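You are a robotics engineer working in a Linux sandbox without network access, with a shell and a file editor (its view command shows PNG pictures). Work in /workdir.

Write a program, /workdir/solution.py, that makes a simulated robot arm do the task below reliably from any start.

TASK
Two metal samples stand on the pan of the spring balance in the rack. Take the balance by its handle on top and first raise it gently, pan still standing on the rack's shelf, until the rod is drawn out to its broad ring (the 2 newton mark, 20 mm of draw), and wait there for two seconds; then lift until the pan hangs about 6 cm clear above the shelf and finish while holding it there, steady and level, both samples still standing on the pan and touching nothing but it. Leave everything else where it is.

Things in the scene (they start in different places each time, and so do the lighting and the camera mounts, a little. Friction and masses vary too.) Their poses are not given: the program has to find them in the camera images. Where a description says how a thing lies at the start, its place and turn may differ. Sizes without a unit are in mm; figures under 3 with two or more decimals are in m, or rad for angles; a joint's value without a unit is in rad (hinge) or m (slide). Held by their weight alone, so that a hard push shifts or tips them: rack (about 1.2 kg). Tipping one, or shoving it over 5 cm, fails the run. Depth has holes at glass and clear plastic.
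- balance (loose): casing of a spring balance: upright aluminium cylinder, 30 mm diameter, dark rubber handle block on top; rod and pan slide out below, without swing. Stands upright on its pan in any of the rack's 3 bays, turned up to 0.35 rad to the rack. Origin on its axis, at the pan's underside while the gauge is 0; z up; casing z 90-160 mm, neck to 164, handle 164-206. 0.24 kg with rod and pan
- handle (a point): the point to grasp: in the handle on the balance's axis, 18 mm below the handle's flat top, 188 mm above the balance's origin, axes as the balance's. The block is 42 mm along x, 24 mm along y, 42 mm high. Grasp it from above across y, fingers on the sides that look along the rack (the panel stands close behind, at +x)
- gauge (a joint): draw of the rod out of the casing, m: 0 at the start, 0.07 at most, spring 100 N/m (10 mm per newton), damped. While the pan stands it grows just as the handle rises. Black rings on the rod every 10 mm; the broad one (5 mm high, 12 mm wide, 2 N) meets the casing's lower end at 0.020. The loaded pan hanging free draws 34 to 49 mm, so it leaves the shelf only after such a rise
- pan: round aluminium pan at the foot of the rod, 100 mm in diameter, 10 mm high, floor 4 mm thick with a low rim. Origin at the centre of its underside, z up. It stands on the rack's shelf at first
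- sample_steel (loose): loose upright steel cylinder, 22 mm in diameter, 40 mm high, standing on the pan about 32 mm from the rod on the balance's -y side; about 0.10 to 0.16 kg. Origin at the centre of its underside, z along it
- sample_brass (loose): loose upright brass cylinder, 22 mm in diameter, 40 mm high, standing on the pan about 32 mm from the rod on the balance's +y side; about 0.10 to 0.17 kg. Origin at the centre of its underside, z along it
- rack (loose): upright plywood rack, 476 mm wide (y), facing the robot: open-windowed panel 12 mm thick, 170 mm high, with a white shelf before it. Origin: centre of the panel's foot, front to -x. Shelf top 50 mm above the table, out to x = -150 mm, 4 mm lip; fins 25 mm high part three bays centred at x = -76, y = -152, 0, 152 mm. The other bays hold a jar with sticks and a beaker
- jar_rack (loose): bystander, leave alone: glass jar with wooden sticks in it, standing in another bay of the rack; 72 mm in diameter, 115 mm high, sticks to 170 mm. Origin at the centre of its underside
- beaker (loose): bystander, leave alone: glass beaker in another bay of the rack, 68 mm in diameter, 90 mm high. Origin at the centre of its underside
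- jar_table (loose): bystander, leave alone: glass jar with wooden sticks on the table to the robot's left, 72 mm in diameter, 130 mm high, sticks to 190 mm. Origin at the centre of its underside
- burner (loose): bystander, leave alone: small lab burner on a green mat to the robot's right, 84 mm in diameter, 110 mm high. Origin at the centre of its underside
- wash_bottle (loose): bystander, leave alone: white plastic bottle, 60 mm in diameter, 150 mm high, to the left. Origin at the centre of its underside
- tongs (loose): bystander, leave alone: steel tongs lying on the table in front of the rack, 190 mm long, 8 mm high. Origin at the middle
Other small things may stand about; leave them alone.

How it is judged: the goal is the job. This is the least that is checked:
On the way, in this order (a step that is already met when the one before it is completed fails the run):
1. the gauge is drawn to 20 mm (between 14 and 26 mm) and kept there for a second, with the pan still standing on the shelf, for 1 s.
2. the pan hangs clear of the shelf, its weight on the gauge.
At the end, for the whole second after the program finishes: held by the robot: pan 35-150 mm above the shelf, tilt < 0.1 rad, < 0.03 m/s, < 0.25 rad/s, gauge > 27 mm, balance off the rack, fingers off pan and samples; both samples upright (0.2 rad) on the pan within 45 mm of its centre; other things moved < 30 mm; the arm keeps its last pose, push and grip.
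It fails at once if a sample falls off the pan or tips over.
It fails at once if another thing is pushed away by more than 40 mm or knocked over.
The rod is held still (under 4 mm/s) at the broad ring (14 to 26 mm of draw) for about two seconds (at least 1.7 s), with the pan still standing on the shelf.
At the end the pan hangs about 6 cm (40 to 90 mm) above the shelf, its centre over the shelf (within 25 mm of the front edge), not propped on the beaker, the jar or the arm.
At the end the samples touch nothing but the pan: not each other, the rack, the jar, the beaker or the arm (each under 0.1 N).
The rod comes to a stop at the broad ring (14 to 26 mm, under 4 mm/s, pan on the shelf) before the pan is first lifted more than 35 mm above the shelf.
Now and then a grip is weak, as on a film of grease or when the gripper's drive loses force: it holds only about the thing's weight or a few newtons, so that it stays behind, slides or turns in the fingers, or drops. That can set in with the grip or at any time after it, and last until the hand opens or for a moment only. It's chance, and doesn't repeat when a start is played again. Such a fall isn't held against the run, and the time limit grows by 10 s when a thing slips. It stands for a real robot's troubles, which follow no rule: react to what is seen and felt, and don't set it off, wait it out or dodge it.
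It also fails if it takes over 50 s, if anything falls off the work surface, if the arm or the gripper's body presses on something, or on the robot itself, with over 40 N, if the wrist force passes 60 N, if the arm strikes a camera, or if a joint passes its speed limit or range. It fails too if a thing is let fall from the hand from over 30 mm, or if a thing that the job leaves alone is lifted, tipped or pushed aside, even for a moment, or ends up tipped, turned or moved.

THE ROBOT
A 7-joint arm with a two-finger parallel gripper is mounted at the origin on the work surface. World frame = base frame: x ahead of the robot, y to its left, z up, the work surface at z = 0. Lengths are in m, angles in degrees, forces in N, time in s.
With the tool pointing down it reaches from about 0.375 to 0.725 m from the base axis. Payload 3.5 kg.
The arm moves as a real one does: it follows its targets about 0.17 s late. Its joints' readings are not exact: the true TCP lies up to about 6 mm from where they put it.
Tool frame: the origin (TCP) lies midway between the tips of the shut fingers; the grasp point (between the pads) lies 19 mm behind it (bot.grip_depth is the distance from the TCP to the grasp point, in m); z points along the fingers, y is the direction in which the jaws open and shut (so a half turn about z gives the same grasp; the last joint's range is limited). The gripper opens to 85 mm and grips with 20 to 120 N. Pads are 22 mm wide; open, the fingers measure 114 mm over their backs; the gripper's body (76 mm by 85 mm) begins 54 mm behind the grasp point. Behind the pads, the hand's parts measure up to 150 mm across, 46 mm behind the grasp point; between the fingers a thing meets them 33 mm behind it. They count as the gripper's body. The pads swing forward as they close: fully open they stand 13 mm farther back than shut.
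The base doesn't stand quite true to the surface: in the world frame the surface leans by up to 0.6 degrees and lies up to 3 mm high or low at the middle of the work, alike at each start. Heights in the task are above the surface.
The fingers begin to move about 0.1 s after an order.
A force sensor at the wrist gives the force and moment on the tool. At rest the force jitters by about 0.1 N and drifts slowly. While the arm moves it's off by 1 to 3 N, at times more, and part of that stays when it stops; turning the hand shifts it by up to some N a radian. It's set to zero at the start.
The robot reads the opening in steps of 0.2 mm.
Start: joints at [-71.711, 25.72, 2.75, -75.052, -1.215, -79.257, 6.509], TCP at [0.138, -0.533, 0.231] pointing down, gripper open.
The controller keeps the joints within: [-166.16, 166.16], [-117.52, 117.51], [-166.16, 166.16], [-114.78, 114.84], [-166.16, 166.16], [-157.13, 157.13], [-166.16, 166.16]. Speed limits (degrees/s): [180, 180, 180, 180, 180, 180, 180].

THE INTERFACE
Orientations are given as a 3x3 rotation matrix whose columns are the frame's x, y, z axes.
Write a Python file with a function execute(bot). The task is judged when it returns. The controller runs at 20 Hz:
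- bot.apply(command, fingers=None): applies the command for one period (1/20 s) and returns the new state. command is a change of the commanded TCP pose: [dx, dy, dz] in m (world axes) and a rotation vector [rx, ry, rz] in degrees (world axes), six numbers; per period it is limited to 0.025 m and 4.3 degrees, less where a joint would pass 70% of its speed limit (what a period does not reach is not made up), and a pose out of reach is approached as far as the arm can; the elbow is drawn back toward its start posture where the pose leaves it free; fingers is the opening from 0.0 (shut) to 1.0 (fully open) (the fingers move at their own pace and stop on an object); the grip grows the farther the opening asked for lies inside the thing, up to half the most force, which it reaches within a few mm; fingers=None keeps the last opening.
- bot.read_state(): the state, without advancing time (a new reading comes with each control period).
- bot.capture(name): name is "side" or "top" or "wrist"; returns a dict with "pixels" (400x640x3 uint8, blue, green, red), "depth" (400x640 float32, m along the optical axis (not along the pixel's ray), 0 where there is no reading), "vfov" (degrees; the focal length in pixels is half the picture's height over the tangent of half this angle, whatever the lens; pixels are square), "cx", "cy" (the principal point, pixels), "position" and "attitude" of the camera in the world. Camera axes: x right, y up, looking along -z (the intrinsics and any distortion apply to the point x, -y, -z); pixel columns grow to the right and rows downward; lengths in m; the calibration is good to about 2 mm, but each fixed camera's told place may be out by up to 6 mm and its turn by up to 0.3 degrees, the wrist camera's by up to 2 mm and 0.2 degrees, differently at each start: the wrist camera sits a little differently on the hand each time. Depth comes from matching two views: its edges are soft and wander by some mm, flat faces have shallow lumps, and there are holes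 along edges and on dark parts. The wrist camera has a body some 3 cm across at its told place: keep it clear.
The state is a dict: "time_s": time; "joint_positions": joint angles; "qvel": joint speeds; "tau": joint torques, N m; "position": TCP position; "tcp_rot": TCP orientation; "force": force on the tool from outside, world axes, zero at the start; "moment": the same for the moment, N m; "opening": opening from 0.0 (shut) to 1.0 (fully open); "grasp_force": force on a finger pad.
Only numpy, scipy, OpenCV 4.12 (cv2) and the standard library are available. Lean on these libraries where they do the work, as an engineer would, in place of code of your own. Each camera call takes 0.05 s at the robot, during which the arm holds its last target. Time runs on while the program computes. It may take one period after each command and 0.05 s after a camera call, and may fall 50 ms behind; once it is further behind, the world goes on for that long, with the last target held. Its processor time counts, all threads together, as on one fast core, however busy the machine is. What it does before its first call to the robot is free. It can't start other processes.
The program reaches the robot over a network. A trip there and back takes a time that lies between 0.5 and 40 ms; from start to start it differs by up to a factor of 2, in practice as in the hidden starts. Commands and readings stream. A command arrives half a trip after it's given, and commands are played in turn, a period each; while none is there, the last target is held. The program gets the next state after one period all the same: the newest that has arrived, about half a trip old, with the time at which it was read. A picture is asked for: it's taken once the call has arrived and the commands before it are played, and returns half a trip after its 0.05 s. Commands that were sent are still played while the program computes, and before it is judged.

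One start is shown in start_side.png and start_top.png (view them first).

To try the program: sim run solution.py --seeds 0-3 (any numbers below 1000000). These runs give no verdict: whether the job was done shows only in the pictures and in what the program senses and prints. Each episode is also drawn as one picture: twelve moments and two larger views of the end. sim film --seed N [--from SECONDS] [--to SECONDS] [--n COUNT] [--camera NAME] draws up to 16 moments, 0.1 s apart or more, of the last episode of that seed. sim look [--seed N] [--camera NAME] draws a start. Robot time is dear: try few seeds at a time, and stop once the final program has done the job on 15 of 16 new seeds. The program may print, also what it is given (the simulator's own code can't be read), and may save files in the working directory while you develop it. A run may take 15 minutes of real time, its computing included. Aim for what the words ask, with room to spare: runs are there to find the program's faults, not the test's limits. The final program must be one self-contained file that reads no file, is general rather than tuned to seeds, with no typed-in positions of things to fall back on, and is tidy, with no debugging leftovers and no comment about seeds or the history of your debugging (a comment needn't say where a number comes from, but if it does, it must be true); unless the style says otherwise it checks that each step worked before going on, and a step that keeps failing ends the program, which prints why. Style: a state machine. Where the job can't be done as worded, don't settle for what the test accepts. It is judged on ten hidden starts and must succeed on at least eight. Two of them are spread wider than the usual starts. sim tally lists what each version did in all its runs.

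```bash
cd /workdir; ls -la; sim --help; nproc; python3 -c "import numpy,scipy,cv2;print(numpy.__version__,scipy.__version__,cv2.__version__)"
```

View /workdir/start_side.png

View /workdir/start_top.png

```text
total 680
drwxr-xr-x  3 agent agent   4096 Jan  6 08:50 .
drwxr-xr-x 23 root  root    4096 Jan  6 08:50 ..
drwxr-xr-x  2 agent agent   4096 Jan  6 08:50 pics
-rw-r--r--  1 agent agent 356725 Jan  1  1970 start_side.png
-rw-r--r--  1 agent agent 321814 Jan  1  1970 start_top.png
usage: sim [-h] {run,look,film,tally} ...

positional arguments:
  {run,look,film,tally}

options:
  -h, --help            show this help message and exit
4
2.3.5 1.16.1 4.12.0
```

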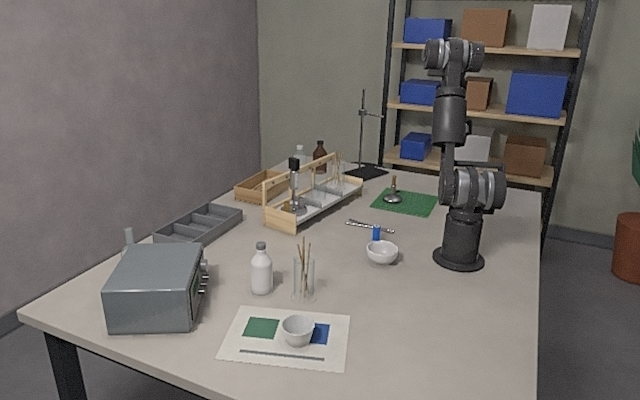

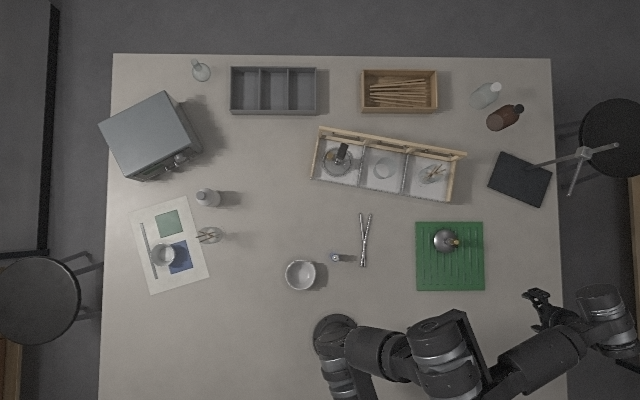

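```bash
cd /workdir; for c in run look film tally; do sim $c --help; done; ls pics
cat > probe.py <<'E'
import numpy as np, pickle, time
def execute(bot):
    s=bot.read_state(); print(s, bot.grip_depth, dir(bot))
    d={n:bot.capture(n) for n in ('side','top','wrist')}
    for n in d: print(n,{k:v for k,v in d[n].items() if k not in('pixels','depth')})
    pickle.dump((s,d),open('d_%d.pkl'%(time.time()*1000%1e8),'wb'))
E
sim run probe.py --seeds 0-3; ls . pics
```

```text
usage: sim run [-h] [--seeds SEEDS] [--film] program

positional arguments:
  program

options:
  -h, --help     show this help message and exit
  --seeds SEEDS
  --film
usage: sim look [-h] [--seed SEED] [--camera CAMERA]

options:
  -h, --help       show this help message and exit
  --seed SEED
  --camera CAMERA
usage: sim film [-h] [--seed SEED] [--from START] [--to STOP] [--n N]
                [--camera CAMERA]

options:
  -h, --help       show this help message and exit
  --seed SEED
  --from START
  --to STOP
  --n N
  --camera CAMERA
usage: sim tally [-h] [program]

positional arguments:
  program

options:
  -h, --help  show this help message and exit
seed 0: ran (1.5 s)
  peaks (forces smoothed over 0.04 s; joint_speed as a share of its limit): {'wrist_N': 0.01, 'joint_speed': 0.0}
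  printed:
    {'time_s': 0.0, 'joint_positions': array([-71.82212781,  25.72226465,   2.89253335, -75.05594604,
            -1.00479321, -79.37902426,   6.55489223]), 'qvel': array([-0.14434891, -0.07567119, -0.12635696,  0.03569604,  0.06911297,
            0.21168307,  0.03257911]), 'tau': array([-1.09931952e-01, -3.98734523e+01, -2.12508984e+00,  1.77333059e+01,
           -1.27085712e+00,  2.59039512e-02,  4.54280070e-02]), 'position': array([ 0.13859557, -0.53152303,  0.23092413]), 'tcp_rot': array([[ 0.24897377, -0.96850363,  0.00357586],
           [-0.9685064 , -0.24896071,  0.00372938],
           [-0.00272167, -0.00439176, -0.99998665]]), 'force': array([0., 0., 0.]), 'moment': array([-0.00343315, -0.00222069, -0.005164  ]), 'grasp_force': 0.0, 'opening': 0.9993559718969554} 0.0187 ['PlanningError', '__class__', '__delattr__', '__dict__', '__dir__', '__doc__', '__eq__', '__format__', '__ge__', '__getattribute__', '__getstate__', '__gt__', '__hash__', '__init__', '__init_subclass__', '__le__', '__lt__', '__module__', '__ne__', '__new__', '__reduce__', '__reduce_ex__', '__repr__', '__setattr__', '__sizeof__', '__str__', '__subclasshook__', '__weakref__', 'apply', 'capture', 'grip_depth', 'read_state']
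    side {'vfov': 46.662107417245316, 'cx': 320.159250762796, 'cy': 193.0207930625431, 'position': array([-0.13304036,  1.40898419,  0.74143151]), 'attitude': array([[-0.90405365,  0.17593001, -0.38953258],
           [-0.4269914 , -0.33098966,  0.84150115],
           [ 0.01911405,  0.92708925,  0.37435301]])}
    top {'vfov': 56.183454560649935, 'cx': 317.687028438686, 'cy': 197.52429897192835, 'position': array([0.37672744, 0.06670284, 1.28960135]), 'attitude': array([[-0.00735142,  0.99550451, -0.09442845],
           [-0.99996115, -0.00777779, -0.00414806],
           [-0.00486386,  0.09439429,  0.99552301]])}
    wrist {'vfov': 53.327611021480436, 'cx': 319.86263773649557, 'cy': 200.54205566115365, 'position': array([ 0.15628232, -0.60858711,  0.37350545]), 'attitude': array([[-0.96830452,  0.23895909,  0.07269741],
           [-0.24973199, -0.92098315, -0.2990384 ],
           [-0.00450485, -0.30771511,  0.95146788]])}
seed 1: ran (1.52 s)
  peaks (forces smoothed over 0.04 s; joint_speed as a share of its limit): {'wrist_N': 0.01, 'joint_speed': 0.0}
  printed:
    {'time_s': 0.0, 'joint_positions': array([-71.82147502,  25.7228629 ,   2.89162297, -75.05659582,
            -1.00460881, -79.3772976 ,   6.55360194]), 'qvel': array([-0.12288978, -0.02117269,  0.15361907,  0.1626472 ,  0.08753363,
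            0.10029343,  0.07462145]), 'tau': array([ -0.10385178, -39.82821005,  -2.10334024,  17.78716173,
            -1.23055589,   0.04328015,   0.04471963]), 'position': array([ 0.13859645, -0.53152681,  0.23091482]), 'tcp_rot': array([[ 0.24899227, -0.96849887,  0.00357577],
           [-0.96850167, -0.24897925,  0.00372073],
           [-0.00271323, -0.00438958, -0.99998668]]), 'force': array([0., 0., 0.]), 'moment': array([ 0.00509589, -0.01165915,  0.00344948]), 'grasp_force': 0.0, 'opening': 0.9993559718969554} 0.0187 ['PlanningError', '__class__', '__delattr__', '__dict__', '__dir__', '__doc__', '__eq__', '__format__', '__ge__', '__getattribute__', '__getstate__', '__gt__', '__hash__', '__init__', '__init_subclass__', '__le__', '__lt__', '__module__', '__ne__', '__new__', '__reduce__', '__reduce_ex__', '__repr__', '__setattr__', '__sizeof__', '__str__', '__subclasshook__', '__weakref__', 'apply', 'capture', 'grip_depth', 'read_state']
    side {'vfov': 46.662107417245316, 'cx': 320.159250762796, 'cy': 193.0207930625431, 'position': array([-0.1333955 ,  1.42321299,  0.75595078]), 'attitude': array([[-0.9118591 ,  0.13980232, -0.38596412],
           [-0.41007369, -0.35322686,  0.84087476],
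           [-0.01877665,  0.92503303,  0.37942237]])}
    top {'vfov': 56.183454560649935, 'cx': 317.687028438686, 'cy': 197.52429897192835, 'position': array([0.35933563, 0.0771291 , 1.31082765]), 'attitude': array([[-0.0201166 ,  0.99438567, -0.10388675],
           [-0.99975007, -0.02102039, -0.00761224],
           [-0.00975325,  0.10370765,  0.99456   ]])}
    wrist {'vfov': 53.327611021480436, 'cx': 319.86263773649557, 'cy': 200.54205566115365, 'position': array([ 0.15628201, -0.60858777,  0.3735082 ]), 'attitude': array([[-0.96830458,  0.23895937,  0.07269572],
           [-0.24973176, -0.9209848 , -0.29903352],
           [-0.00450521, -0.30770996,  0.95146954]])}
seed 2: ran (1.5 s)
  peaks (forces smoothed over 0.04 s; joint_speed as a share of its limit): {'wrist_N': 0.01, 'joint_speed': 0.0}
  printed:
    {'time_s': 0.0, 'joint_positions': array([-71.82059637,  25.72288524,   2.89204282, -75.05600691,
            -1.00531903, -79.37677388,   6.55403699]), 'qvel': array([ 0.09387679,  0.03737779,  0.08311985, -0.07128749,  0.06941813,
            0.02541608,  0.02925949]), 'tau': array([-1.10748140e-01, -3.98697373e+01, -2.17095837e+00,  1.77328124e+01,
           -1.25846252e+00,  2.89744786e-02, -3.50864386e-03]), 'position': array([ 0.13860709, -0.53153222,  0.23091867]), 'tcp_rot': array([[ 0.24900814, -0.9684948 ,  0.00357413],
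           [-0.96849765, -0.24899522,  0.00369967],
           [-0.00269317, -0.00438279, -0.99998677]]), 'force': array([0., 0., 0.]), 'moment': array([ 0.00128338,  0.00669548, -0.00364661]), 'grasp_force': 0.0, 'opening': 0.9993559718969554} 0.0187 ['PlanningError', '__class__', '__delattr__', '__dict__', '__dir__', '__doc__', '__eq__', '__format__', '__ge__', '__getattribute__', '__getstate__', '__gt__', '__hash__', '__init__', '__init_subclass__', '__le__', '__lt__', '__module__', '__ne__', '__new__', '__reduce__', '__reduce_ex__', '__repr__', '__setattr__', '__sizeof__', '__str__', '__subclasshook__', '__weakref__', 'apply', 'capture', 'grip_depth', 'read_state']
    side {'vfov': 46.662107417245316, 'cx': 320.159250762796, 'cy': 193.0207930625431, 'position': array([-0.13700441,  1.42699355,  0.77775392]), 'attitude': array([[-0.90415101,  0.16912205, -0.39231197],
           [-0.42717895, -0.34630492,  0.83521916],
           [ 0.00539441,  0.92275166,  0.38535732]])}
    top {'vfov': 56.183454560649935, 'cx': 317.687028438686, 'cy': 197.52429897192835, 'position': array([0.37079385, 0.09404749, 1.31619241]), 'attitude': array([[ 0.01467598,  0.99494146, -0.09937861],
           [-0.99970686,  0.01651471,  0.01770499],
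           [ 0.01925664,  0.09908964,  0.99489217]])}
    wrist {'vfov': 53.327611021480436, 'cx': 319.86263773649557, 'cy': 200.54205566115365, 'position': array([ 0.15628275, -0.60858721,  0.37350491]), 'attitude': array([[-0.96830452,  0.23895909,  0.07269741],
           [-0.24973199, -0.92098315, -0.2990384 ],
           [-0.00450485, -0.30771511,  0.95146788]])}
seed 3: ran (1.49 s)
  peaks (forces smoothed over 0.04 s; joint_speed as a share of its limit): {'wrist_N': 0.01, 'joint_speed': 0.0}
  printed:
    {'time_s': 0.0, 'joint_positions': array([-71.8212295 ,  25.72276778,   2.89139082, -75.0560811 ,
            -1.00373022, -79.37764156,   6.55424283]), 'qvel': array([ 0.01727663,  0.06634015, -0.03378292, -0.03712006, -0.00167813,
           -0.10038531,  0.01012249]), 'tau': array([ -0.06481546, -39.8504173 ,  -2.14733789,  17.69149479,
            -1.25963874,   0.05523422,   0.05416189]), 'position': array([ 0.13860163, -0.53152612,  0.23091835]), 'tcp_rot': array([[ 0.24897916, -0.96850219,  0.00358973],
           [-0.96850505, -0.2489661 ,  0.00372121],
           [-0.00271028, -0.00440318, -0.99998663]]), 'force': array([0., 0., 0.]), 'moment': array([-0.00339153, -0.00471484, -0.00720982]), 'grasp_force': 0.0, 'opening': 0.9993559718969554} 0.0187 ['PlanningError', '__class__', '__delattr__', '__dict__', '__dir__', '__doc__', '__eq__', '__format__', '__ge__', '__getattribute__', '__getstate__', '__gt__', '__hash__', '__init__', '__init_subclass__', '__le__', '__lt__', '__module__', '__ne__', '__new__', '__reduce__', '__reduce_ex__', '__repr__', '__setattr__', '__sizeof__', '__str__', '__subclasshook__', '__weakref__', 'apply', 'capture', 'grip_depth', 'read_state']
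    side {'vfov': 46.662107417245316, 'cx': 320.159250762796, 'cy': 193.0207930625431, 'position': array([-0.15348942,  1.43283277,  0.74240256]), 'attitude': array([[-0.90766239,  0.15911681, -0.38836945],
           [-0.41951709, -0.31656547,  0.85075949],
           [ 0.01242578,  0.93513002,  0.35408679]])}
    top {'vfov': 56.183454560649935, 'cx': 317.687028438686, 'cy': 197.52429897192835, 'position': array([0.38382799, 0.07724358, 1.31691611]), 'attitude': array([[ 0.02330889,  0.99733793, -0.06909229],
           [-0.99960916,  0.02218339, -0.01701265],
           [-0.01543466,  0.06946183,  0.9974652 ]])}
    wrist {'vfov': 53.327611021480436, 'cx': 319.86263773649557, 'cy': 200.54205566115365, 'position': array([ 0.15628233, -0.60858692,  0.37350445]), 'attitude': array([[-0.96830454,  0.2389587 ,  0.07269839],
           [-0.24973192, -0.9209826 , -0.29904016],
           [-0.0045043 , -0.30771705,  0.95146725]])}
4 run
.:
d_25480937.pkl
d_25480969.pkl
d_25481020.pkl
d_25481124.pkl
pics
probe.py
start_side.png
start_top.png

pics:
```

```bash
cd /workdir; mkdir -p dev; mv d_*.pkl dev/; cat > dev/v.py <<'E'
import numpy as np,cv2,pickle,glob
def cloud(c):
    h,w=c['depth'].shape; f=h/2/np.tan(np.radians(c['vfov'])/2)
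    u,v=np.meshgrid(np.arange(w),np.arange(h)); d=c['depth']
    p=np.stack([(u-c['cx'])/f*d,-(v-c['cy'])/f*d,-d],-1)
    return p@c['attitude'].T+c['position']
def hm(c,lo=0,hi=.3):
    P=cloud(c); z=np.clip((P[...,2]-lo)/(hi-lo),0,1)
    im=cv2.applyColorMap((z*255).astype(np.uint8),cv2.COLORMAP_TURBO); im[c['depth']==0]=0
    return im
if __name__=='__main__':
    rows=[]
    for f in sorted(glob.glob('dev/d_*.pkl')):
        s,d=pickle.load(open(f,'rb')); c=d['top']
        rows.append(cv2.resize(np.hstack([c['pixels'][90:240,200:520],hm(c)[90:240,200:520]]),None,fx=2.4,fy=2.4,interpolation=0))
    cv2.imwrite('dev/o.png',np.vstack(rows))
    c=d['wrist'];print(s['tcp_rot'].T@(c['position']-s['position']),s['tcp_rot'].T@c['attitude'])
    cv2.imwrite('dev/o2.png',np.vstack([np.hstack([d[n]['pixels'],hm(d[n])]) for n in d]))
E
python3 dev/v.py
```

View /workdir/dev/o.png

View /workdir/dev/o2.png

```text
[ 0.07865034  0.00143221 -0.14281497] [[ 7.77490416e-04  9.52309243e-01  3.05133579e-01]
 [ 9.99999691e-01 -7.75053005e-04 -1.29123894e-04]
 [ 1.13528820e-04  3.05133585e-01 -9.52309552e-01]]
```

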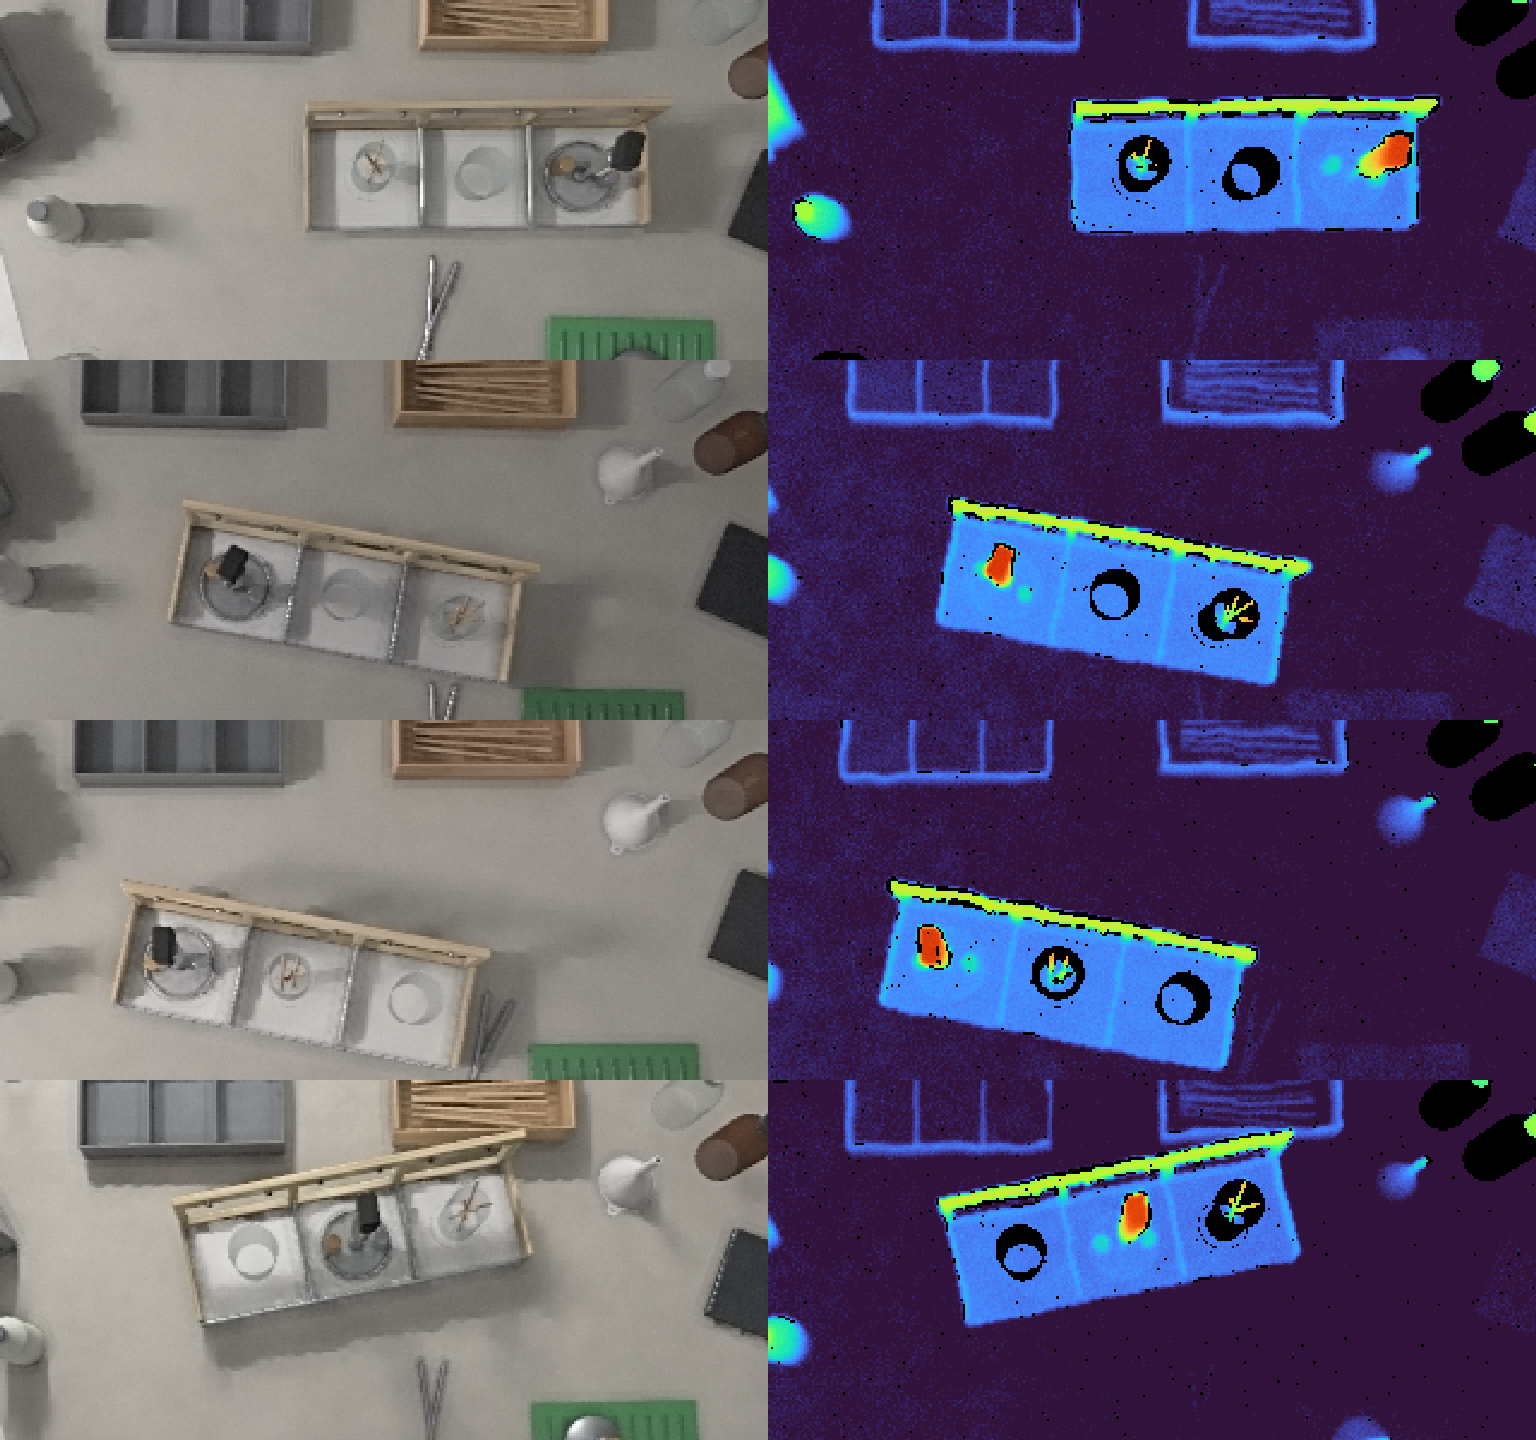

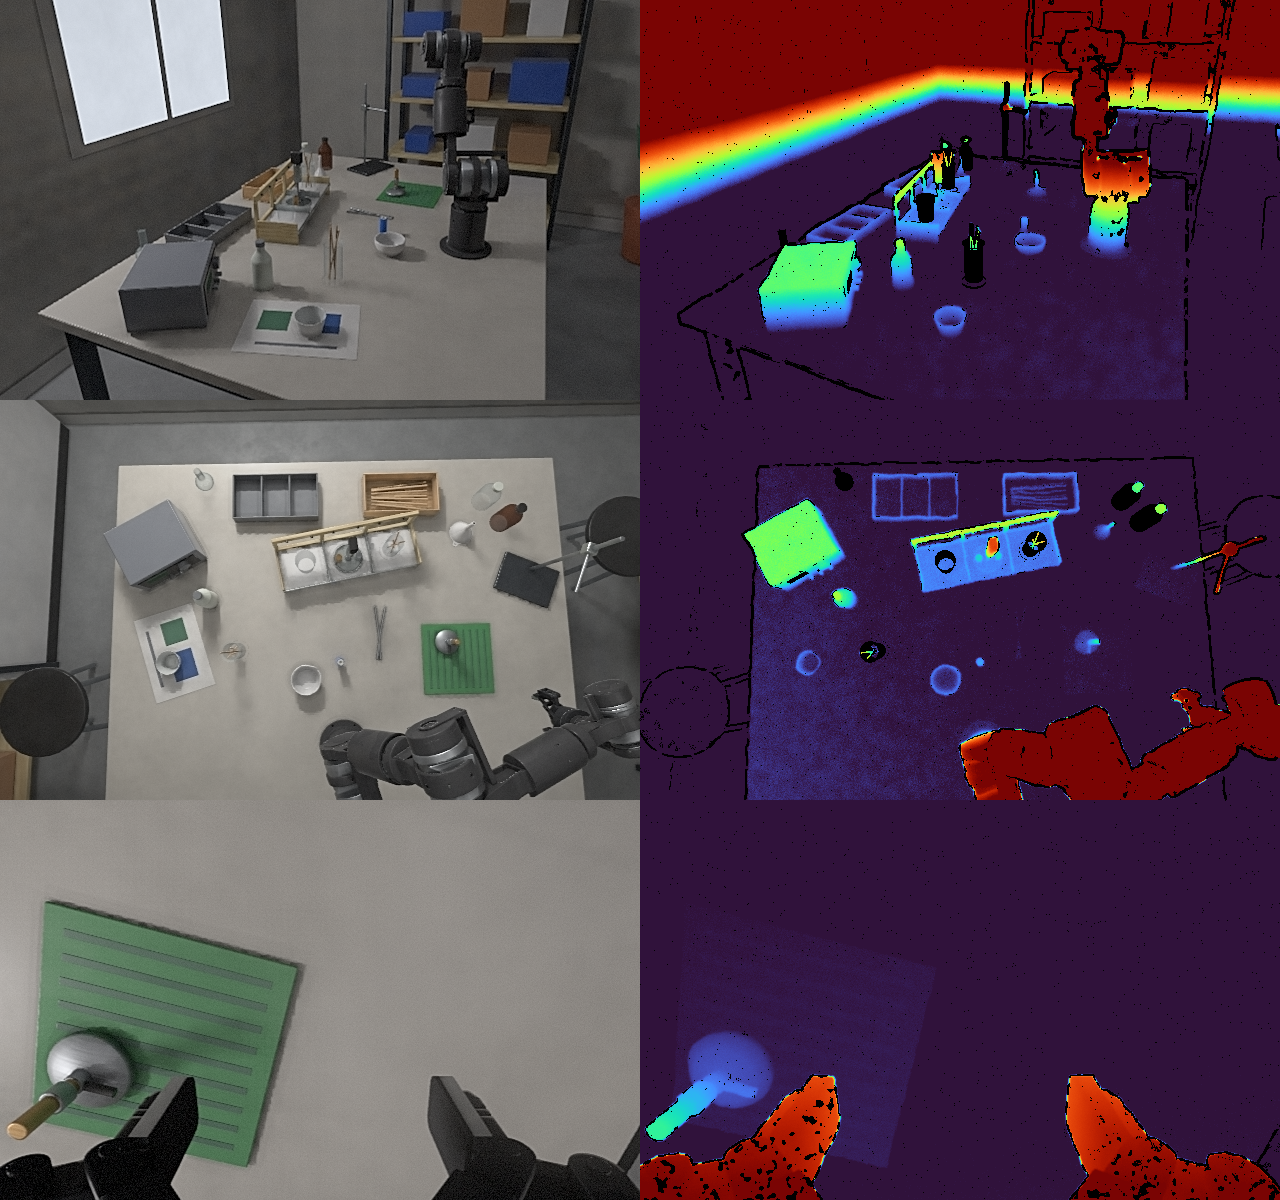

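```bash
cd /workdir; cat > dev/coarse.py <<'E'
import sys; sys.path.insert(0,'dev')
from v import *
from scipy import ndimage as ni
for f in sorted(glob.glob('dev/d_*.pkl')):
    s,d=pickle.load(open(f,'rb')); c=d['top']; P=cloud(c); ok=c['depth']>0
    print(f)
    for lo,hi in((.235,.9),(.155,.185)):
        L,n=ni.label(ok&(P[...,2]>lo)&(P[...,2]<hi)&(P[...,0]>.25),np.ones((3,3)))
        for i in range(1,n+1):
            p=P[L==i]
            if len(p)<15: continue
            r=cv2.minAreaRect((p[:,:2]*1000).astype(np.float32))
            print('  ',lo,len(p),np.round(r[0]),np.round(r[1]),round(r[2]),np.percentile(p[:,2],[10,50,90]).round(3),np.median(c['pixels'][L==i]), 'rmin',np.hypot(p[:,0],p[:,1]).min().round(3))
E
python3 dev/coarse.py
```

```text
dev/d_25480937.pkl
   0.235 328 [ 556. -682.] [ 71. 187.] 52 [0.276 0.304 0.378] 91.0 rmin 0.792
   0.235 105 [ 600. -316.] [24. 37.] 87 [0.24  0.252 0.256] 43.0 rmin 0.658
   0.235 347 [ 258. -534.] [ 15. 116.] 0 [0.536 0.569 0.592] 48.0 rmin 0.537
   0.155 21 [ 760. -579.] [15. 21.] 16 [0.155 0.157 0.16 ] 45.0 rmin 0.944
   0.155 444 [ 671. -162.] [ 14. 463.] 2 [0.158 0.165 0.169] 135.0 rmin 0.659
   0.155 38 [ 600. -311.] [35. 23.] 8 [0.16  0.168 0.182] 114.0 rmin 0.661
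dev/d_25480969.pkl
   0.235 319 [ 559. -672.] [ 65. 181.] 59 [0.274 0.307 0.37 ] 85.0 rmin 0.792
   0.235 94 [545. 139.] [22. 38.] 66 [0.244 0.257 0.261] 39.0 rmin 0.542
   0.235 416 [ 260. -525.] [ 19. 126.] 0 [0.538 0.57  0.591] 46.0 rmin 0.526
   0.155 38 [ 765. -576.] [19. 20.] 27 [0.156 0.158 0.16 ] 39.0 rmin 0.946
   0.155 443 [597. -28.] [471.  16.] 81 [0.158 0.167 0.172] 135.0 rmin 0.588
   0.155 26 [546. 462.] [16. 19.] 1 [0.156 0.157 0.159] 113.0 rmin 0.705
dev/d_25481020.pkl
   0.235 365 [ 561. -673.] [ 67. 189.] 52 [0.273 0.303 0.371] 110.0 rmin 0.788
   0.235 102 [515. 214.] [37. 23.] 3 [0.244 0.256 0.259] 52.0 rmin 0.538
   0.235 417 [ 258. -503.] [16. 74.] 10 [0.537 0.566 0.588] 46.0 rmin 0.529
   0.155 19 [ 762. -575.] [16. 18.] 23 [0.155 0.156 0.157] 47.0 rmin 0.946
   0.155 461 [561.  46.] [465.  15.] 79 [0.159 0.167 0.171] 165.0 rmin 0.535
dev/d_25481124.pkl
   0.235 320 [ 541. -657.] [ 47. 159.] 69 [0.273 0.299 0.36 ] 110.0 rmin 0.779
   0.235 90 [624. -20.] [35. 21.] 9 [0.24  0.249 0.253] 55.0 rmin 0.606
   0.235 210 [ 256. -509.] [11. 64.] 2 [0.529 0.556 0.581] 68.0 rmin 0.538
   0.155 432 [703.  -2.] [ 14. 463.] 10 [0.157 0.162 0.167] 169.0 rmin 0.684
```

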